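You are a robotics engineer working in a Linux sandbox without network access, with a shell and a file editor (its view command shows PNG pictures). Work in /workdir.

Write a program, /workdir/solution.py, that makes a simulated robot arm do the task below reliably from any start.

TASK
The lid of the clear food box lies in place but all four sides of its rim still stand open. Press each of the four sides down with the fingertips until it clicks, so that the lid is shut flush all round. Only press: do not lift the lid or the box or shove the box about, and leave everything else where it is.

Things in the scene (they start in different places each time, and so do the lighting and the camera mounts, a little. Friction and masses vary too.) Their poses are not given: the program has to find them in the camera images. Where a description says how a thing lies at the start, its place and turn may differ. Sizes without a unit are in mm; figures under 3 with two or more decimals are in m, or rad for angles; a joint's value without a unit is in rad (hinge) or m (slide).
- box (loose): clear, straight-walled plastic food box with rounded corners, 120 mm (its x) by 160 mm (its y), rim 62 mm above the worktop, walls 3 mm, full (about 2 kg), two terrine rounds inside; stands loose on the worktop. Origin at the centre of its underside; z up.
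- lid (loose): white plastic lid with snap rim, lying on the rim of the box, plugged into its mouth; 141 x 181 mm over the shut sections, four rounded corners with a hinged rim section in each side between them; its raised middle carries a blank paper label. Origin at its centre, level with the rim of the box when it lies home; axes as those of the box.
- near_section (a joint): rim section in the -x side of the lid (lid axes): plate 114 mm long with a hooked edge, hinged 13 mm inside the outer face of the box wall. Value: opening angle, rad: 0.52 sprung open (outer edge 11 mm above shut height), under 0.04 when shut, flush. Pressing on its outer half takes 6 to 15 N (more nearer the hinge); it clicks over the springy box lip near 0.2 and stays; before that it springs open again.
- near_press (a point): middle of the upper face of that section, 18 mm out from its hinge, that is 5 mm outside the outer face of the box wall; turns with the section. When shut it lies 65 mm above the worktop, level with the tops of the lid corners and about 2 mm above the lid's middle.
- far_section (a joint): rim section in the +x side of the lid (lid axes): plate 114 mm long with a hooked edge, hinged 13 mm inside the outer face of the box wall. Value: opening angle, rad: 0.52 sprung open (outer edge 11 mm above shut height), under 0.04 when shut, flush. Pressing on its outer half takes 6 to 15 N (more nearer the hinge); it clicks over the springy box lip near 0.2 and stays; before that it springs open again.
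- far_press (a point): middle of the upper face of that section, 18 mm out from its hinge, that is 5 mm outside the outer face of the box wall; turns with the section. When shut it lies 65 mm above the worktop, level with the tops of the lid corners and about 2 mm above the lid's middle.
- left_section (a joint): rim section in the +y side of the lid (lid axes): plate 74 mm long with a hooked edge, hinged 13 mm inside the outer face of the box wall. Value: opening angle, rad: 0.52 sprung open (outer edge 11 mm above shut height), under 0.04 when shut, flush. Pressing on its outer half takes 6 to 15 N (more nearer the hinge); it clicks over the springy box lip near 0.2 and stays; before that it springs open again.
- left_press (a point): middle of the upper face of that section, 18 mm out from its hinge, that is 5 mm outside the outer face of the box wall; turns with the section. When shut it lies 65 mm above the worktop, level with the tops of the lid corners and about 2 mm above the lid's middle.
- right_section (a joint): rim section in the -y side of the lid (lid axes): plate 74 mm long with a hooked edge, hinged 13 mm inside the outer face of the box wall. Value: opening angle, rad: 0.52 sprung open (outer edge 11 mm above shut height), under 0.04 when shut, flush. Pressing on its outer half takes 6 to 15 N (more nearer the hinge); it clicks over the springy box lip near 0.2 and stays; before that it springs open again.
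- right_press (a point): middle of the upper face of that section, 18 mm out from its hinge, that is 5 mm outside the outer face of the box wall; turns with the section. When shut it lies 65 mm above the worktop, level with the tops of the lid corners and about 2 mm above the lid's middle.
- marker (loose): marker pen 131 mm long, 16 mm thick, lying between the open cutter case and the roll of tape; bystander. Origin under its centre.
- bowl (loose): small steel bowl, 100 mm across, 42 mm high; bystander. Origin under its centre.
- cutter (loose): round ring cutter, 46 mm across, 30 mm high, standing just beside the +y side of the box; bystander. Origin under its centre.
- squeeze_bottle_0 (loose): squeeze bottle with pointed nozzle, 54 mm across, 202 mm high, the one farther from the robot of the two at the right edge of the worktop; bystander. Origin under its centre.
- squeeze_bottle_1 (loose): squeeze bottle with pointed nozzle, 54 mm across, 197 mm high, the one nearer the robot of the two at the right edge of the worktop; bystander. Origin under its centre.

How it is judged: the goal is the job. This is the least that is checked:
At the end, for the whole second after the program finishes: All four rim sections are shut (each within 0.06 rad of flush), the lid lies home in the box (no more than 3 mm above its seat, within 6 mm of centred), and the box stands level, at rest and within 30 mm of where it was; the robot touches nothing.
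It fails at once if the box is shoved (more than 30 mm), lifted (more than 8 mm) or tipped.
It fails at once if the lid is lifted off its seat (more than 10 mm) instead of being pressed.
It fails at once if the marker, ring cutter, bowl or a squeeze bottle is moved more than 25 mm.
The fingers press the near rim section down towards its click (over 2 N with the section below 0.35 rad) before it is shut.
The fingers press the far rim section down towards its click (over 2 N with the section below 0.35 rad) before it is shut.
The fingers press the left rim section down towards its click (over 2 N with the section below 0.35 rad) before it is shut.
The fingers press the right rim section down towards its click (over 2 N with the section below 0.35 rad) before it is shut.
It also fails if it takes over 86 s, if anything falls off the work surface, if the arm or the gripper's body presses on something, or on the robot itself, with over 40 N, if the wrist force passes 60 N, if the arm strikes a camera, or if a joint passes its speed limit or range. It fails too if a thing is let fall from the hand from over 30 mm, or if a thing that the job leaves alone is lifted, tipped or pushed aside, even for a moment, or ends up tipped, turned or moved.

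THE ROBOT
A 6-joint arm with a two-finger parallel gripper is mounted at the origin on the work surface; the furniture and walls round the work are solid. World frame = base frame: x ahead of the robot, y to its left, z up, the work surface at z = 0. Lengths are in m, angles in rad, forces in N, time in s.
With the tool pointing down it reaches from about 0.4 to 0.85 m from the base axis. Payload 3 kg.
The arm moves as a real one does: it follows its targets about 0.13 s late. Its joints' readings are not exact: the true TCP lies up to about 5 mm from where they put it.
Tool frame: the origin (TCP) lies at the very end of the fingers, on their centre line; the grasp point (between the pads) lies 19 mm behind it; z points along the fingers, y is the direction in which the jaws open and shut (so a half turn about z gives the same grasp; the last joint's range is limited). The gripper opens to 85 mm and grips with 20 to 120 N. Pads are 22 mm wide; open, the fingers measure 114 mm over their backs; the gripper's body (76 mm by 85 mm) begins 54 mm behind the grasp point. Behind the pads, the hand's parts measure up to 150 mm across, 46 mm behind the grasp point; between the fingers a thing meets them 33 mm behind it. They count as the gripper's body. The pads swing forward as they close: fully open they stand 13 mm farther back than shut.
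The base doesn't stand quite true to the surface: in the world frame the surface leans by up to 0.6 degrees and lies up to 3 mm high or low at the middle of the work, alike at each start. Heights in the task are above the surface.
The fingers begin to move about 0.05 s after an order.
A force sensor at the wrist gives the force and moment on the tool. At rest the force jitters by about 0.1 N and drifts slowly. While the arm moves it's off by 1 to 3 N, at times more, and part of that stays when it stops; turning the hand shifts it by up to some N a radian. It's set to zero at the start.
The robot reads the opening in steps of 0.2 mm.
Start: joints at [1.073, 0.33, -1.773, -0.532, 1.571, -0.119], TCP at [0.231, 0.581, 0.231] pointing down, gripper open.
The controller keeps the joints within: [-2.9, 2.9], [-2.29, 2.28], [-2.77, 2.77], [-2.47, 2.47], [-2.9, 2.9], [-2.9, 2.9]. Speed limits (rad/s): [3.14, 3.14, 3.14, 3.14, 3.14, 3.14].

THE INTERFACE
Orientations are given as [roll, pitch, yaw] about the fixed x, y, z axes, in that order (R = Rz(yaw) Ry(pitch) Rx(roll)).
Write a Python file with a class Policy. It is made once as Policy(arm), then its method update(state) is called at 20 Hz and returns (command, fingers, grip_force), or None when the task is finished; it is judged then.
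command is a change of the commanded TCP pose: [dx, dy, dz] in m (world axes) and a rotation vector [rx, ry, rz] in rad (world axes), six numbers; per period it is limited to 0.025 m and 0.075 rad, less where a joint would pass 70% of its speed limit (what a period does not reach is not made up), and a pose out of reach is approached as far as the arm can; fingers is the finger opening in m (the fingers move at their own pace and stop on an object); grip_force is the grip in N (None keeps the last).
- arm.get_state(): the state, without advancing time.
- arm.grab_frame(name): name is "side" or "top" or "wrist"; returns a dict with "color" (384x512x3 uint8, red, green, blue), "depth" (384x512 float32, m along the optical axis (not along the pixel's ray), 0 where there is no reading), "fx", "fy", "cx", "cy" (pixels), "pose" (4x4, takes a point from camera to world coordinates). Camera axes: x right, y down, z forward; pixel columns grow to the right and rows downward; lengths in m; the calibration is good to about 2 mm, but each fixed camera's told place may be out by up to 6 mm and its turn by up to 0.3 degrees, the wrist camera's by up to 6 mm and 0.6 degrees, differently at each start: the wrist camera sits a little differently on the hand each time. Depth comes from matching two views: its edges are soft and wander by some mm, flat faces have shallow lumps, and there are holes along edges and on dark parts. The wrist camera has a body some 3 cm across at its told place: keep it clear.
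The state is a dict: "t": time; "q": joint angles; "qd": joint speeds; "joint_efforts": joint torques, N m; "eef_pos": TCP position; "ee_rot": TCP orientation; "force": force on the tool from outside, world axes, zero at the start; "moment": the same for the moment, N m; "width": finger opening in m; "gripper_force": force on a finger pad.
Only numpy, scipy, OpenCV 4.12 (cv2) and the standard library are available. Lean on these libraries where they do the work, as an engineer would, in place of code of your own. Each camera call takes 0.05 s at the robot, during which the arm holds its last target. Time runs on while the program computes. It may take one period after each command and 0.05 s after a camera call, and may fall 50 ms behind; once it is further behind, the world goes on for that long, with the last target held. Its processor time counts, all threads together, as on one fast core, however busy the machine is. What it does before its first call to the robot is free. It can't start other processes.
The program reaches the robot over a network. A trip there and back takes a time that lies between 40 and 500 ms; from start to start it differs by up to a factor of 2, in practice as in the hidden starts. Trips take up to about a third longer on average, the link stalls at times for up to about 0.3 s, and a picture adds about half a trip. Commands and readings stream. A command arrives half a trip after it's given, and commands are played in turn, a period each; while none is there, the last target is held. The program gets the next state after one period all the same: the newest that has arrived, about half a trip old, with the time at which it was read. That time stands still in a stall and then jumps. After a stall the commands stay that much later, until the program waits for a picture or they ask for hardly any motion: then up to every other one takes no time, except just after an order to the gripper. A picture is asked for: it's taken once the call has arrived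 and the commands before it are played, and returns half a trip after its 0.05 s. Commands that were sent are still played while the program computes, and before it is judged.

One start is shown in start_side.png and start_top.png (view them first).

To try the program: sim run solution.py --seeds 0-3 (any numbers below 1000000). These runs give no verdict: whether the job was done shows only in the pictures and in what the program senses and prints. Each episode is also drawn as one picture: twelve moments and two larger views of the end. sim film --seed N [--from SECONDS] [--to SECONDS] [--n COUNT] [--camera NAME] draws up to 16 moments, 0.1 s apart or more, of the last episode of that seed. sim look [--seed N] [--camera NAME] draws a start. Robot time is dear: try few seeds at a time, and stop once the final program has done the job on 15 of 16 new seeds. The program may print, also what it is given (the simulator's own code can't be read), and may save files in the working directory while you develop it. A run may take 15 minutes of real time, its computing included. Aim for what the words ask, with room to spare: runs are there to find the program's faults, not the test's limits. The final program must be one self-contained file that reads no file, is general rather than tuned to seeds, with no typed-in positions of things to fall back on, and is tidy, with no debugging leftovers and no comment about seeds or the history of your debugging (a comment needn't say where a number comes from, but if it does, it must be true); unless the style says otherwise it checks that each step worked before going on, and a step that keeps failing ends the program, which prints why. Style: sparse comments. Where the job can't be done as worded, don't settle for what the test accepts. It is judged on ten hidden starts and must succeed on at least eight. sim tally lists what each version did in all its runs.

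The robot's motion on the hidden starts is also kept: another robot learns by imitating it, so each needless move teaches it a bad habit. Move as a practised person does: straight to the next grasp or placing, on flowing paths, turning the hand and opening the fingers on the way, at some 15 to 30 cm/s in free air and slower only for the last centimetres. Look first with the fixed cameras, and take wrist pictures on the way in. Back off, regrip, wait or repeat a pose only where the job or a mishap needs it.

View /workdir/start_side.png

View /workdir/start_top.png

```bash
cd /workdir; ls -la; sim --help; sim run --help; sim look --help; sim film --help; python3 -c "import matplotlib; print(matplotlib.__version__)"; nproc
```

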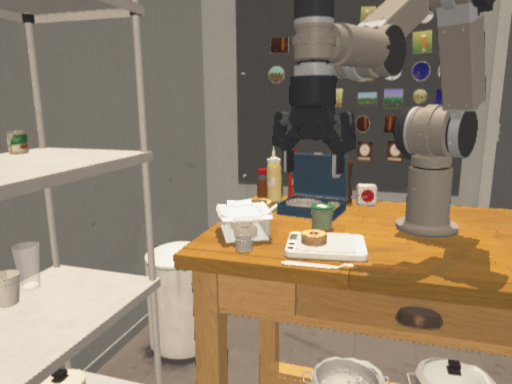

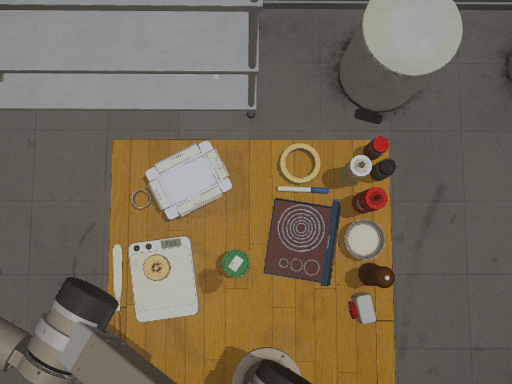

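```text
total 592
drwxr-xr-x  3 agent agent   4096 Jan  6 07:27 .
drwxr-xr-x 23 root  root    4096 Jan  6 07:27 ..
drwxr-xr-x  2 agent agent   4096 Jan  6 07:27 pics
-rw-r--r--  1 agent agent 273598 Jan  1  1970 start_side.png
-rw-r--r--  1 agent agent 318906 Jan  1  1970 start_top.png
usage: sim [-h] {run,look,film,tally} ...

positional arguments:
  {run,look,film,tally}

options:
  -h, --help            show this help message and exit
usage: sim run [-h] [--seeds SEEDS] [--film] program

positional arguments:
  program

options:
  -h, --help     show this help message and exit
  --seeds SEEDS
  --film
usage: sim look [-h] [--seed SEED] [--camera CAMERA]

options:
  -h, --help       show this help message and exit
  --seed SEED
  --camera CAMERA
usage: sim film [-h] [--seed SEED] [--from START] [--to STOP] [--n N]
                [--camera CAMERA]

options:
  -h, --help       show this help message and exit
  --seed SEED
  --from START
  --to STOP
  --n N
  --camera CAMERA
4
Traceback (most recent call last):
  File "<string>", line 1, in <module>
    import matplotlib; print(matplotlib.__version__)
    ^^^^^^^^^^^^^^^^^
ModuleNotFoundError: No module named 'matplotlib'
```

```bash
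cd /workdir; mkdir -p dev; cat > dev/probe.py <<'E'
import numpy as np, pickle, time
class Policy:
    def __init__(s, arm):
        s.arm=arm
        st=arm.get_state(); print(st)
        d={}
        for n in ['top','side','wrist']:
            d[n]=arm.grab_frame(n); print(n,arm.get_state()['t'],{k:v for k,v in d[n].items() if k not in('color','depth')})
        d['st']=st
        pickle.dump(d,open('/workdir/dev/p_%d.pkl'%(time.time()*1000),'wb'))
    def update(s,st):
        return None
E
sim run dev/probe.py --seeds 0-3; ls dev pics
```

```text
seed 0: ran (2.87 s)
  peaks (forces smoothed over 0.04 s; joint_speed as a share of its limit): {'wrist_N': 0.02, 'joint_speed': 0.0}
  printed:
    {'t': 0.0, 'q': array([ 1.0728091 ,  0.33037198, -1.77323402, -0.53166236,  1.5707984 ,
           -0.11906275]), 'qd': array([ 0.00150601, -0.00096034, -0.00314725, -0.00208702, -0.0024659 ,
           -0.00020731]), 'joint_efforts': array([ 3.15739565e-01, -4.96794513e+01,  2.80245621e+01, -5.65680922e+00,
            4.00302363e-03,  8.16627873e-03]), 'eef_pos': array([0.23113838, 0.58044878, 0.2307583 ]), 'ee_rot': array([-3.14145431e+00,  1.13895507e-03,  1.19187193e+00]), 'force': array([0., 0., 0.]), 'moment': array([-2.87080981e-05, -4.03932112e-04,  2.44342735e-04]), 'gripper_force': 0.0, 'width': 0.08537700000000001}
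    top 0.35 {'fx': 550.833623704264, 'fy': 550.833623704264, 'cx': 255.25293896934238, 'cy': 187.6720127485359, 'pose': array([[ 2.64790456e-03, -9.91581513e-01,  1.29456910e-01,
             3.29697035e-01],
           [-9.99995837e-01, -2.47722979e-03,  1.47939789e-03,
             5.55474839e-02],
           [-1.14624909e-03, -1.29460288e-01, -9.91583945e-01,
             1.37572322e+00],
           [ 0.00000000e+00,  0.00000000e+00,  0.00000000e+00,
             1.00000000e+00]])}
    side 0.875 {'fx': 428.1594579807576, 'fy': 428.1594579807576, 'cx': 256.60274936328153, 'cy': 193.0736098044499, 'pose': array([[-0.9597817 , -0.03692819,  0.27830811,  0.1096838 ],
           [-0.27973191,  0.21002682, -0.93682378,  1.28149549],
           [-0.02385696, -0.97699798, -0.21190989,  0.35299083],
           [ 0.        ,  0.        ,  0.        ,  1.        ]])}
    wrist 1.425 {'fx': 379.60200946840354, 'fy': 379.60200946840354, 'cx': 256.6426426242111, 'cy': 187.49994081723966, 'pose': array([[ 9.28969760e-01, -3.54475094e-01, -1.06595461e-01,
             2.64073691e-01],
           [-3.70155219e-01, -8.90040875e-01, -2.66105908e-01,
             6.46271959e-01],
           [-5.46400667e-04,  2.86661207e-01, -9.58031865e-01,
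             3.73247671e-01],
           [ 0.00000000e+00,  0.00000000e+00,  0.00000000e+00,
             1.00000000e+00]])}
seed 1: ran (2.26 s)
  peaks (forces smoothed over 0.04 s; joint_speed as a share of its limit): {'wrist_N': 0.02, 'joint_speed': 0.0}
  printed:
    {'t': 0.0, 'q': array([ 1.07283839,  0.33039883, -1.77327488, -0.53169152,  1.57080668,
           -0.11898527]), 'qd': array([-0.00058773,  0.0005156 , -0.00270069, -0.00095292,  0.00336031,
            0.0024345 ]), 'joint_efforts': array([ 3.20166389e-01, -4.97062203e+01,  2.80346656e+01, -5.65377760e+00,
            2.65611345e-02,  1.90107873e-02]), 'eef_pos': array([0.23111476, 0.58044731, 0.23072785]), 'ee_rot': array([-3.14144161e+00,  1.17625111e-03,  1.19182375e+00]), 'force': array([0., 0., 0.]), 'moment': array([0.0046818 , 0.00312102, 0.00176415]), 'gripper_force': 0.0, 'width': 0.08537700000000001}
    top 0.225 {'fx': 550.833623704264, 'fy': 550.833623704264, 'cx': 255.25293896934238, 'cy': 187.6720127485359, 'pose': array([[-0.01926137, -0.99428479,  0.10500836,  0.32951342],
           [-0.99981336,  0.01899761, -0.00351158,  0.04487075],
           [ 0.00149661, -0.1050564 , -0.99446514,  1.37120474],
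           [ 0.        ,  0.        ,  0.        ,  1.        ]])}
    side 0.55 {'fx': 428.1594579807576, 'fy': 428.1594579807576, 'cx': 256.60274936328153, 'cy': 193.0736098044499, 'pose': array([[-0.96466314, -0.04524494,  0.25957259,  0.12705835],
           [-0.26291661,  0.23003797, -0.9369938 ,  1.28641537],
           [-0.01731732, -0.97212933, -0.2338048 ,  0.37636459],
           [ 0.        ,  0.        ,  0.        ,  1.        ]])}
    wrist 0.875 {'fx': 379.60200946840354, 'fy': 379.60200946840354, 'cx': 256.6426426242111, 'cy': 187.49994081723966, 'pose': array([[ 9.28969802e-01, -3.54475004e-01, -1.06595396e-01,
             2.64073753e-01],
           [-3.70155114e-01, -8.90040888e-01, -2.66106010e-01,
             6.46271943e-01],
           [-5.46332225e-04,  2.86661279e-01, -9.58031843e-01,
             3.73247703e-01],
           [ 0.00000000e+00,  0.00000000e+00,  0.00000000e+00,
             1.00000000e+00]])}
seed 2: ran (2.52 s)
  peaks (forces smoothed over 0.04 s; joint_speed as a share of its limit): {'wrist_N': 0.02, 'joint_speed': 0.0}
  printed:
    {'t': 0.0, 'q': array([ 1.07287782,  0.33039983, -1.77325604, -0.53166509,  1.57077481,
           -0.11896177]), 'qd': array([-0.00096529, -0.00137476,  0.00181016,  0.0002655 ,  0.00189325,
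           -0.00243361]), 'joint_efforts': array([ 3.15812900e-01, -4.97242147e+01,  2.80237643e+01, -5.65721617e+00,
            5.85534715e-03, -1.47041002e-02]), 'eef_pos': array([0.23109882, 0.58045407, 0.23073058]), 'ee_rot': array([-3.14147226e+00,  1.18856551e-03,  1.19183967e+00]), 'force': array([0., 0., 0.]), 'moment': array([-7.18709858e-05,  6.80163670e-04,  5.12906970e-04]), 'gripper_force': 0.0, 'width': 0.08537700000000001}
    top 0.3 {'fx': 550.833623704264, 'fy': 550.833623704264, 'cx': 255.25293896934238, 'cy': 187.6720127485359, 'pose': array([[-0.02920342, -0.99160637,  0.12595227,  0.31552845],
           [-0.99952711,  0.03018313,  0.00587661,  0.03725749],
           [-0.00962891, -0.1257211 , -0.9920189 ,  1.39992679],
           [ 0.        ,  0.        ,  0.        ,  1.        ]])}
    side 0.6917 {'fx': 428.1594579807576, 'fy': 428.1594579807576, 'cx': 256.60274936328153, 'cy': 193.0736098044499, 'pose': array([[-0.95880038, -0.03059912,  0.2824279 ,  0.13218112],
           [-0.2819915 ,  0.22286578, -0.93317289,  1.2813778 ],
           [-0.03438924, -0.97436879, -0.22231248,  0.37148163],
           [ 0.        ,  0.        ,  0.        ,  1.        ]])}
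    wrist 1.0833 {'fx': 379.60200946840354, 'fy': 379.60200946840354, 'cx': 256.6426426242111, 'cy': 187.49994081723966, 'pose': array([[ 9.28969832e-01, -3.54474988e-01, -1.06595191e-01,
             2.64072309e-01],
           [-3.70155040e-01, -8.90040901e-01, -2.66106072e-01,
             6.46272654e-01],
           [-5.46133548e-04,  2.86661260e-01, -9.58031849e-01,
             3.73246927e-01],
           [ 0.00000000e+00,  0.00000000e+00,  0.00000000e+00,
             1.00000000e+00]])}
seed 3: ran (2.24 s)
  peaks (forces smoothed over 0.04 s; joint_speed as a share of its limit): {'wrist_N': 0.02, 'joint_speed': 0.0}
  printed:
    {'t': 0.0, 'q': array([ 1.07284941,  0.33039456, -1.77328529, -0.53166842,  1.5708461 ,
           -0.1190007 ]), 'qd': array([-0.00146391,  0.00149464,  0.00021613,  0.0008682 , -0.00053947,
           -0.00172259]), 'joint_efforts': array([ 2.98727160e-01, -4.97544471e+01,  2.80191653e+01, -5.63431381e+00,
            1.54884394e-02, -2.92675656e-03]), 'eef_pos': array([0.23109617, 0.58044615, 0.23071991]), 'ee_rot': array([-3.14139897e+00,  1.20060879e-03,  1.19185020e+00]), 'force': array([0., 0., 0.]), 'moment': array([-0.00368572,  0.00057729,  0.00280972]), 'gripper_force': 0.0, 'width': 0.08537700000000001}
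    top 0.225 {'fx': 550.833623704264, 'fy': 550.833623704264, 'cx': 255.25293896934238, 'cy': 187.6720127485359, 'pose': array([[-0.01240785, -0.99357497,  0.11249365,  0.33082351],
           [-0.9998977 ,  0.01312938,  0.00567538,  0.03684682],
           [-0.00711588, -0.11241173, -0.99363624,  1.39497865],
           [ 0.        ,  0.        ,  0.        ,  1.        ]])}
    side 0.5333 {'fx': 428.1594579807576, 'fy': 428.1594579807576, 'cx': 256.60274936328153, 'cy': 193.0736098044499, 'pose': array([[-0.9531938 , -0.08543046,  0.29004003,  0.10916415],
           [-0.30182025,  0.21154753, -0.92959786,  1.27893157],
           [ 0.01805872, -0.97362687, -0.22743044,  0.36796511],
           [ 0.        ,  0.        ,  0.        ,  1.        ]])}
    wrist 0.8583 {'fx': 379.60200946840354, 'fy': 379.60200946840354, 'cx': 256.6426426242111, 'cy': 187.49994081723966, 'pose': array([[ 9.28969802e-01, -3.54475004e-01, -1.06595396e-01,
             2.64073132e-01],
           [-3.70155114e-01, -8.90040888e-01, -2.66106010e-01,
             6.46272237e-01],
           [-5.46332225e-04,  2.86661279e-01, -9.58031843e-01,
             3.73247796e-01],
           [ 0.00000000e+00,  0.00000000e+00,  0.00000000e+00,
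             1.00000000e+00]])}
4 run
dev:
p_1799220727933.pkl
p_1799220728180.pkl
p_1799220728514.pkl
p_1799220729245.pkl
probe.py

pics:
```

```bash
cd /workdir; cat > dev/view.py <<'E'
import pickle,glob,numpy as np,cv2
def cloud(f):
    d=f['depth'];v,u=np.indices(d.shape)
    P=np.stack([(u-f['cx'])/f['fx']*d,(v-f['cy'])/f['fy']*d,d],-1)
    return P@f['pose'][:3,:3].T+f['pose'][:3,3]
def hm(f,lo=-0.01,hi=0.1):
    z=cloud(f)[...,2]
    im=cv2.applyColorMap((np.clip((z-lo)/(hi-lo),0,1)*255).astype(np.uint8),cv2.COLORMAP_TURBO); im[f['depth']==0]=0
    return im
if __name__=='__main__':
  rows=[];rows2=[]
  for p in sorted(glob.glob('dev/p_*.pkl')):
    d=pickle.load(open(p,'rb'))
    f=d['top']
    c=lambda im:cv2.resize(im[110:270,90:290],None,fx=2.5,fy=2.5,interpolation=cv2.INTER_NEAREST)
    rows.append(np.hstack([c(f['color'][...,::-1]),c(hm(f)),cv2.resize(d['wrist']['color'][...,::-1],(533,400))]))
  cv2.imwrite('dev/v.png',np.vstack(rows))
E
python3 dev/view.py
```

View /workdir/dev/v.png

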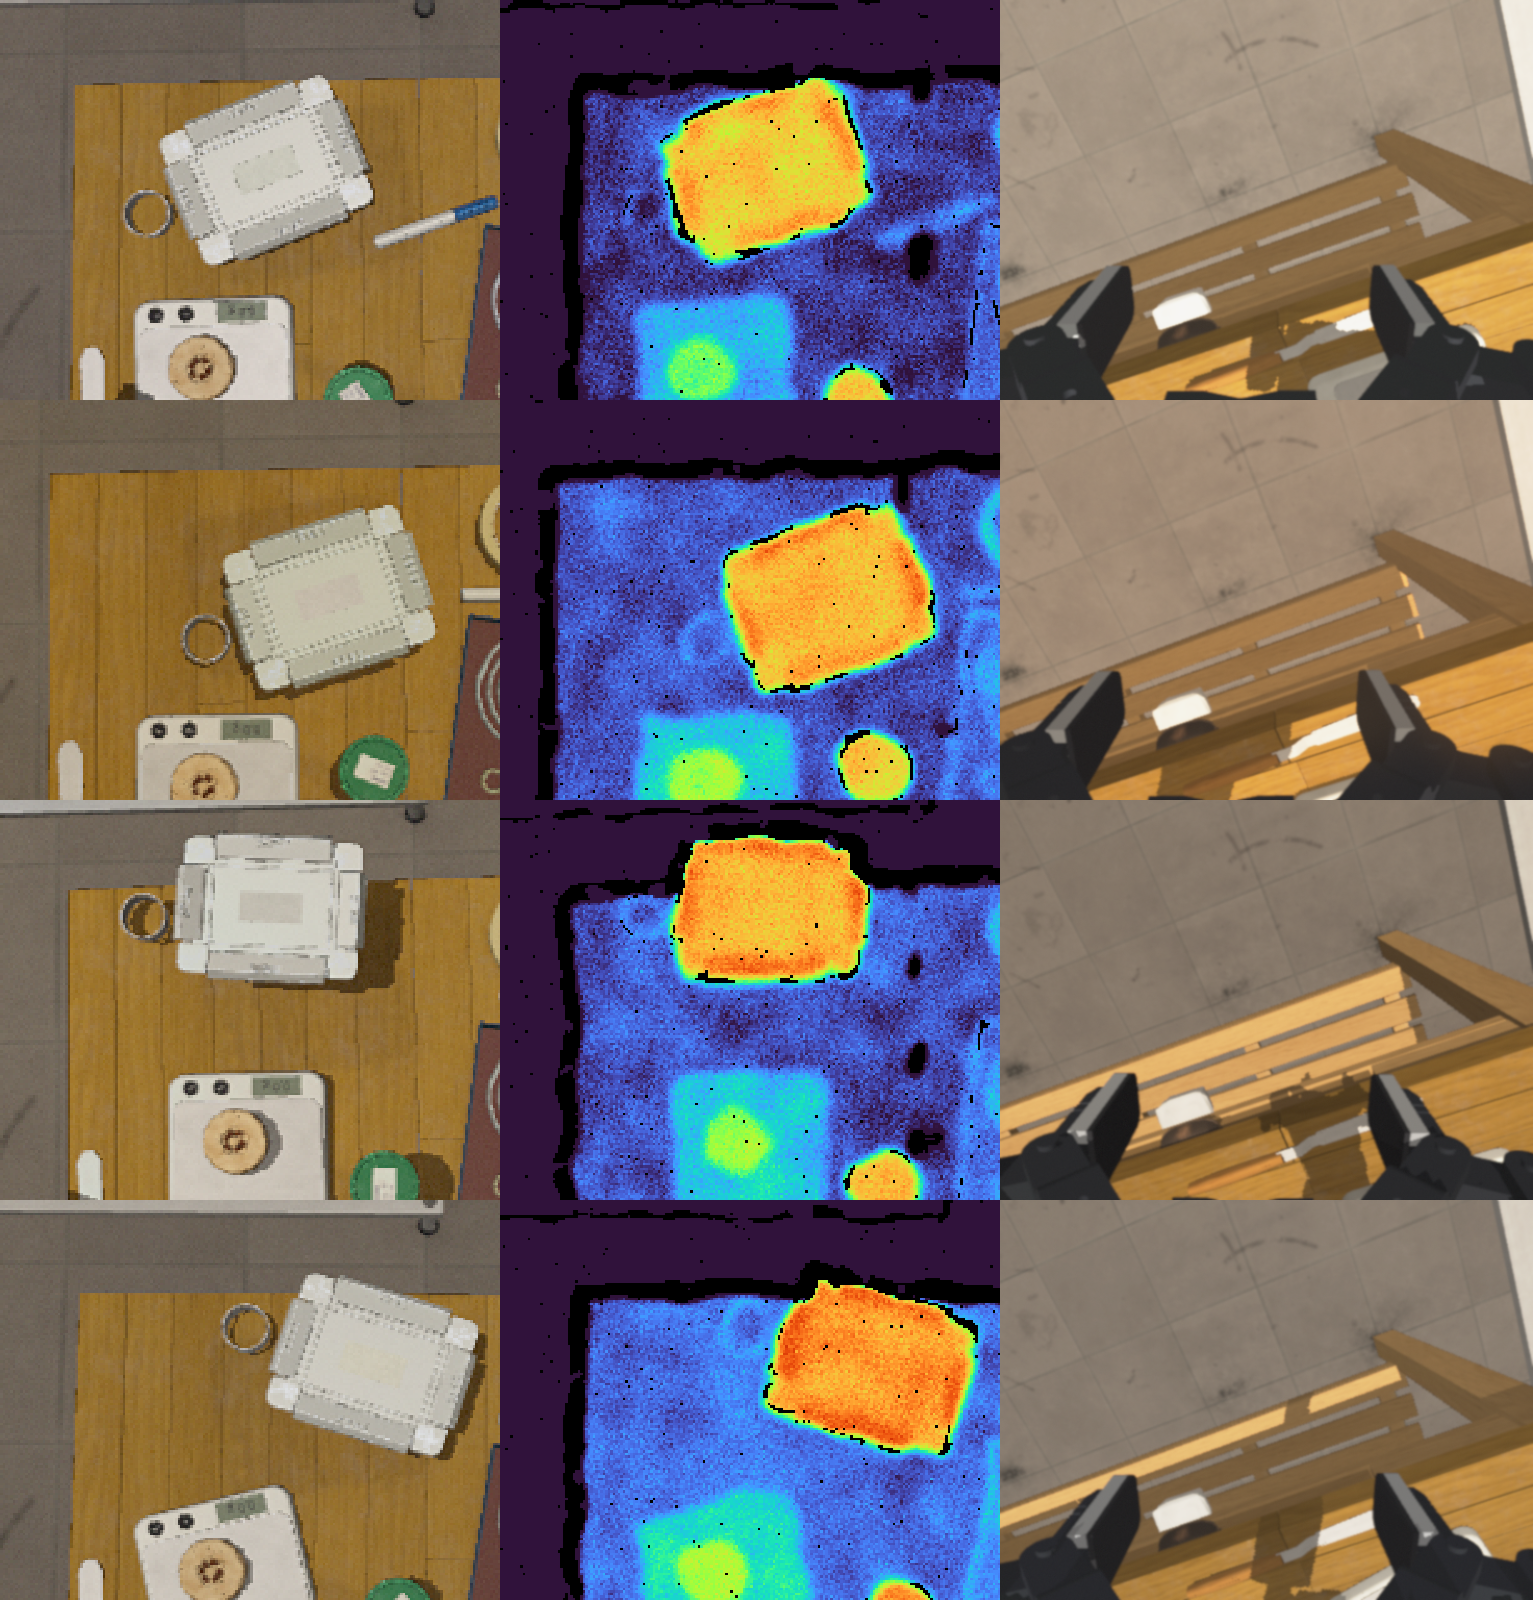

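```bash
cd /workdir; cat > dev/v2.py <<'E'
import sys; sys.path.insert(0,'dev')
from view import *
rows=[];r2=[]
for p in sorted(glob.glob('dev/p_*.pkl')):
    d=pickle.load(open(p,'rb'))
    H=np.full((500,500),-0.1)
    for n in['top','side']:
        P=cloud(d[n])[d[n]['depth']>0]
        P=P[(P[:,2]<0.6)]
        i=((1.1-P[:,0])/0.0025).astype(int);j=((0.75-P[:,1])/0.0025).astype(int)
        k=(i>=0)&(i<500)&(j>=0)&(j<500)
        np.maximum.at(H,(i[k],j[k]),P[k,2])
    H=cv2.dilate(H,np.ones((2,2)))
    im=cv2.applyColorMap((np.clip((H+.1)/.5,0,1)*255).astype(np.uint8),cv2.COLORMAP_TURBO)
    for x in np.arange(0,1.1,.1): cv2.line(im,(0,int((1.1-x)/.0025)),(500,int((1.1-x)/.0025)),(90,90,90)); cv2.putText(im,'%.1f'%x,(0,int((1.1-x)/.0025)),0,.4,(255,255,255))
    rows.append(im)
    w=d['wrist'];dd=w['depth']
    im=cv2.applyColorMap((np.clip((dd-.08)/.12,0,1)*255).astype(np.uint8),cv2.COLORMAP_TURBO);im[dd==0]=0
    r2.append(im[:,6:506])
cv2.imwrite('dev/v.png',np.vstack([np.hstack(rows),np.hstack(r2)]))
E
python3 dev/v2.py
```

View /workdir/dev/v.png

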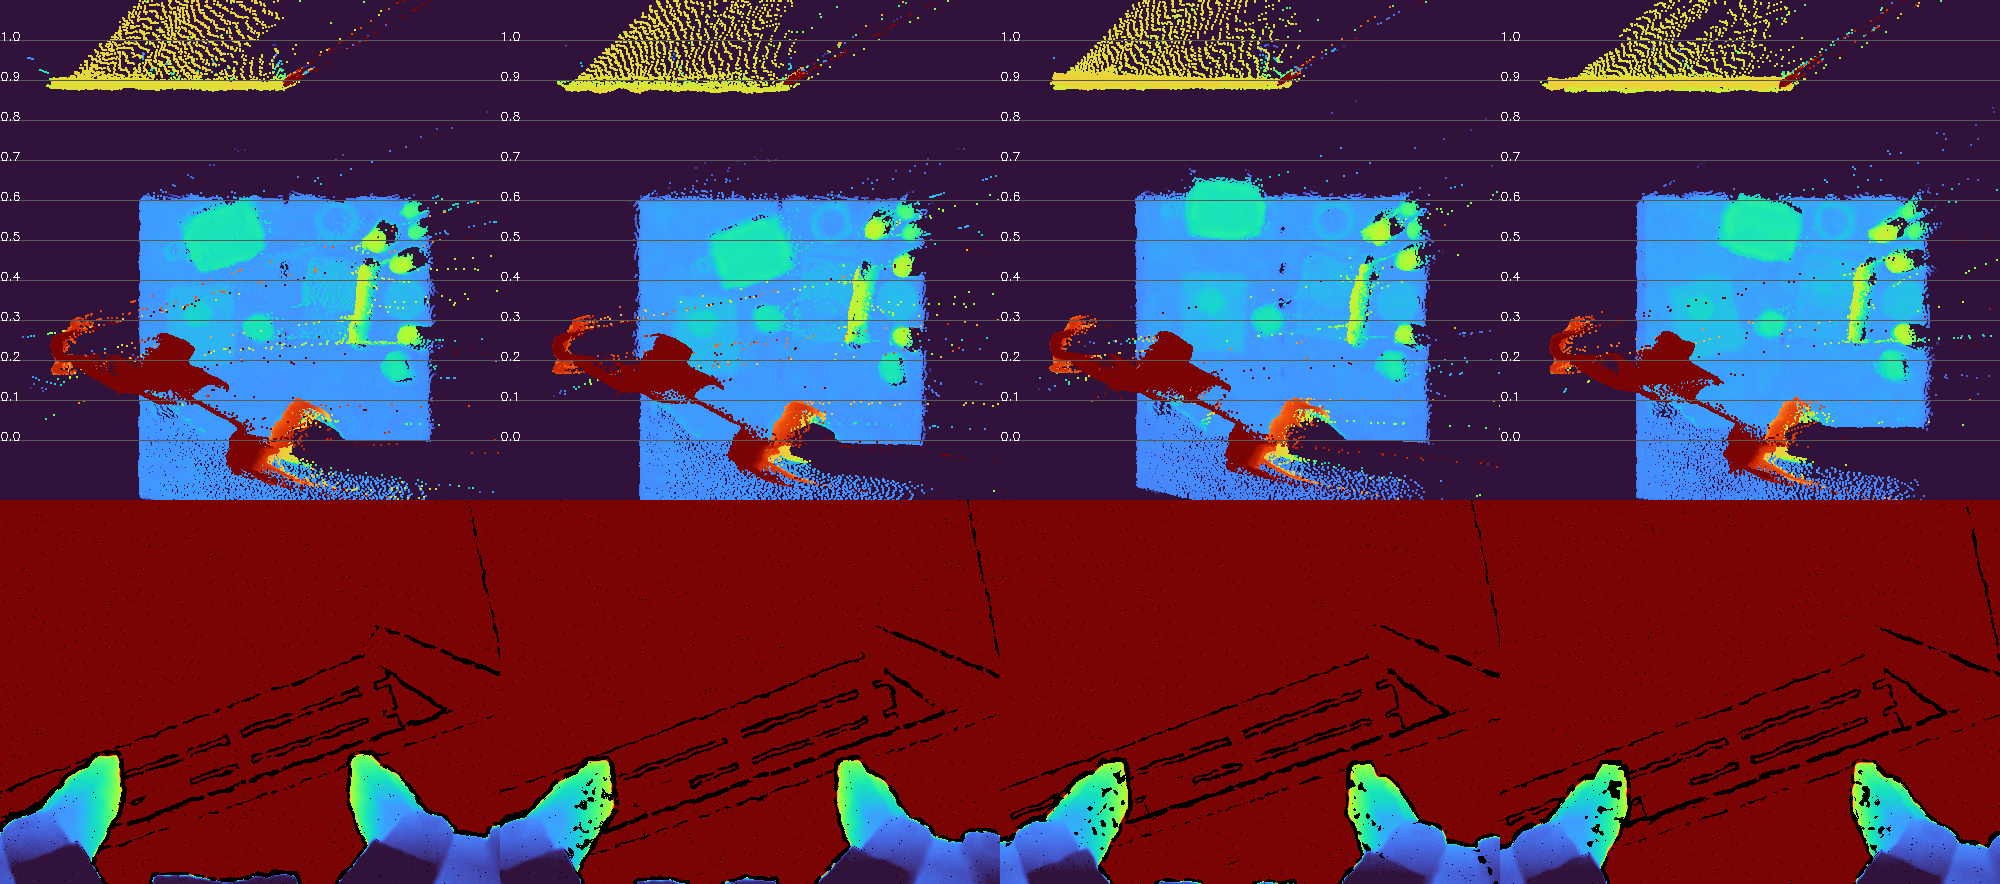

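```bash
cd /workdir; cat > dev/v3.py <<'E'
import sys; sys.path.insert(0,'dev')
from view import *
rows=[]
def ortho(f,z,x0=0.7,y0=0.4,n=600,r=0.0006):
    i,j=np.indices((n,n));P=np.stack([x0-i*r,y0-j*r,np.full(i.shape,z)],-1)
    C=(P-f['pose'][:3,3])@f['pose'][:3,:3]
    im=cv2.remap(f['color'][...,::-1].copy(),(C[...,0]/C[...,2]*f['fx']+f['cx']).astype('f4'),(C[...,1]/C[...,2]*f['fy']+f['cy']).astype('f4'),cv2.INTER_CUBIC)
    for x in np.arange(0.4,.7,.05): cv2.line(im,(0,int((x0-x)/r)),(n,int((x0-x)/r)),(255,0,0)); cv2.putText(im,'%.2f'%x,(0,int((x0-x)/r)),0,.4,(255,255,255))
    return im
for p in sorted(glob.glob('dev/p_*.pkl'))[::2]:
    d=pickle.load(open(p,'rb'))
    rows.append(np.hstack([ortho(d['top'],0),ortho(d['top'],.066),cv2.resize(d['side']['color'][170:290,170:290,::-1],(600,600),interpolation=cv2.INTER_CUBIC)]))
cv2.imwrite('dev/v.png',np.vstack(rows))
E
python3 dev/v3.py; sim look --seed 5 --camera top; sim tally
```

View /workdir/dev/v.png

```text
picture: /workdir/pics/look_1.png
version 1, dev/probe.py: 4 runs, on seeds 0-3; peak wrist force 0 N, highest fall 0 mm, largest shift of a thing to be left alone 0 mm
The program as it stands hasn't run.
```

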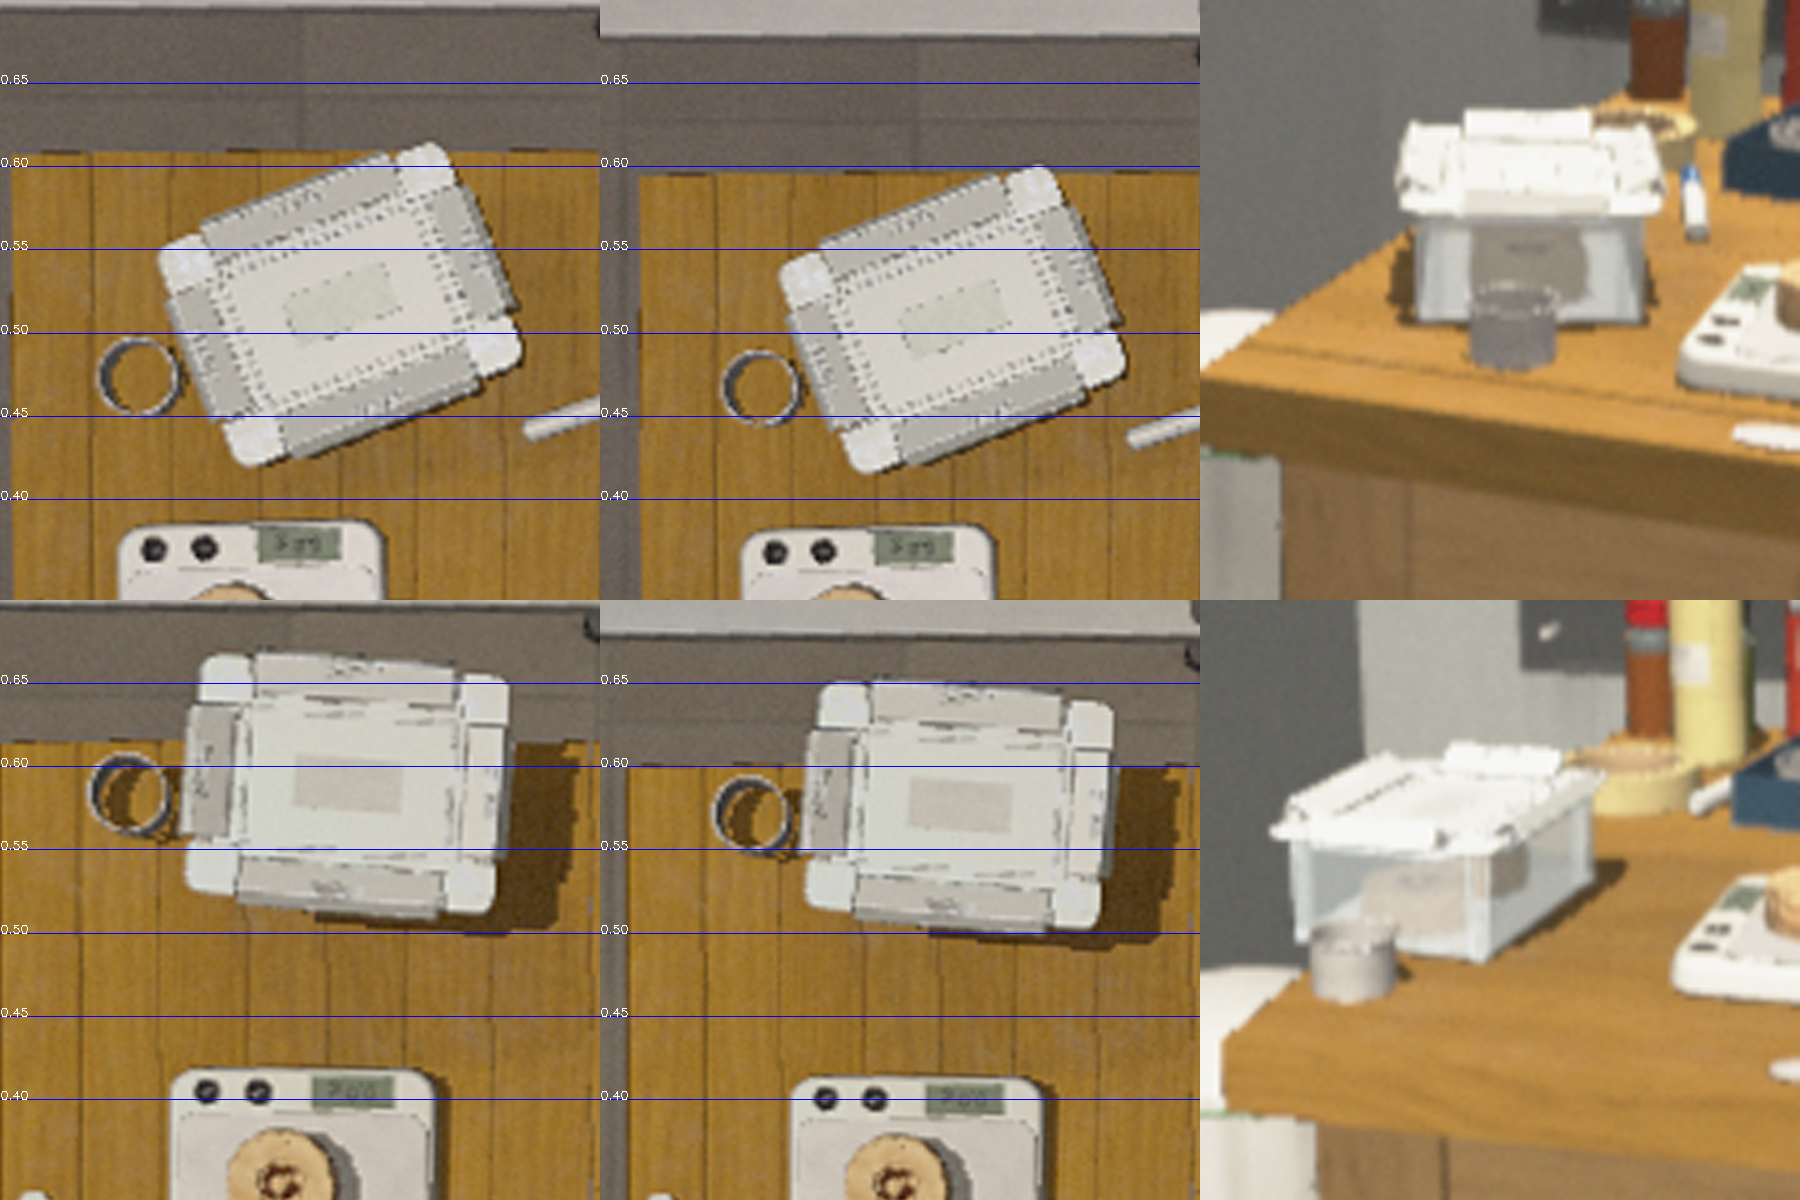

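```bash
cd /workdir; cat > dev/exp1.py <<'E'
import numpy as np, pickle, time, cv2
from scipy.spatial.transform import Rotation as Rot
def cloud(f):
    d=f['depth'];v,u=np.indices(d.shape)
    P=np.stack([(u-f['cx'])/f['fx']*d,(v-f['cy'])/f['fy']*d,d],-1)
    return P@f['pose'][:3,:3].T+f['pose'][:3,3]
def find(f):
    P=cloud(f);m=((P[...,2]>.045)&(P[...,2]<.095)&(f['depth']>0)).astype(np.uint8)
    m=cv2.morphologyEx(m,cv2.MORPH_OPEN,np.ones((3,3)))
    n,l=cv2.connectedComponents(m);best=None
    for i in range(1,n):
        Q=P[l==i]
        if len(Q)<500: continue
        c,(a,b),ang=cv2.minAreaRect((Q[:,:2]*1000).astype('f4'))
        if a>b: a,b,ang=b,a,ang+90
        e=abs(a-141)+abs(b-181)
        if best is None or e<best[0]: best=(e,np.array(c)/1000,np.radians((ang+90)%180-90),np.median(Q[:,2]))
    return best
class Policy:
    def __init__(s, arm):
        s.arm=arm; s.d={'log':[]}; s.st=arm.get_state()
        s.p=s.st['eef_pos'].copy(); s.R=Rot.from_euler('xyz',s.st['ee_rot']); s.g=s.run(); s.tag=''
    def step(s,p,R=None):
        R=s.R if R is None else R
        c=np.r_[p-s.p,(R*s.R.inv()).as_rotvec()]; s.p=p.copy(); s.R=R
        yield c,0.0,60.
    def move(s,p,R=None,T=1):
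        p0=s.p.copy();R0=s.R;rv=np.zeros(3) if R is None else (R*R0.inv()).as_rotvec();n=int(T*20)
        for i in range(1,n+1):
            u=i/n;u=u*u*(3-2*u)
            yield from s.step(p0+(p-p0)*u,Rot.from_rotvec(rv*u)*R0)
    def pic(s,k,n='wrist'):
        s.d[k]=s.arm.grab_frame(n); s.d[k]['st']=s.arm.get_state(); s.d[k]['cmd']=(s.p.copy(),s.R.as_matrix()); return s.d[k]
    def run(s):
        e,c,yaw,z=find(s.pic('top','top'));print(e,c,yaw,z)
        R=Rot.from_euler('xyz',[np.pi,0,yaw]);Z=Rot.from_euler('z',yaw)
        W=lambda x,y,h:np.r_[c,0]+Z.apply([x,y,h])
        yield from s.move(W(-.04,0,.215),R,2.2)
        s.pic('w0')
        yield from s.move(s.p,None,.5)
        e,c,yaw,z=find(s.pic('w1'));print(e,c,yaw,z)
        Z=Rot.from_euler('z',yaw)
        for k,(x,y) in enumerate([(-.066,0),(0,-.086),(.066,0),(0,.086)]):
            s.tag='m'
            yield from s.move(W(x,y,z+.025),None,1.2)
            yield from s.move(s.p,None,.5)
            s.pic('h%d'%k)
            f0=s.st['force'][2]; s.tag='d%d'%k
            while s.p[2]>z-.006 and s.st['force'][2]-f0<16:
                yield from s.step(s.p-[0,0,(.0003 if k<2 else .0006)])
            yield from s.move(s.p,None,.5)
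            s.tag='u%d'%k
            yield from s.move(W(x,y,z+.025),None,1.5)
        yield from s.move(W(-.04,0,.215),R,1.2)
        yield from s.move(s.p,None,.3)
        s.pic('end')
        pickle.dump(s.d,open('/workdir/dev/e_%d.pkl'%(time.time()*1000),'wb'))
    def update(s,st):
        s.st=st; s.d['log'].append((s.tag,s.p.copy(),st))
        return next(s.g,None)
E
sim run dev/exp1.py --seeds 1; ls dev pics
```

```text
seed 1: stopped at 25.77 s: the force at the wrist passed 60 N (25.77 s)
  peaks (forces smoothed over 0.04 s; joint_speed as a share of its limit): {'wrist_N': 60.34, 'joint_speed': 0.28}
  printed:
    15.956329345703125 [0.46917154 0.12154082] 0.3297174191577086 0.06448603837359945
    30.371673583984375 [0.4618512  0.11923787] 0.2808239786517531 0.0616535910505977
seed 1 drawn, picture: /workdir/pics/film_5_1.png
1 run
dev:
exp1.py
p_1799220727933.pkl
p_1799220728180.pkl
p_1799220728514.pkl
p_1799220729245.pkl
probe.py
v.png
v2.py
v3.py
view.py

pics:
film_5_1.png
look_1.png
```

View /workdir/pics/film_5_1.png

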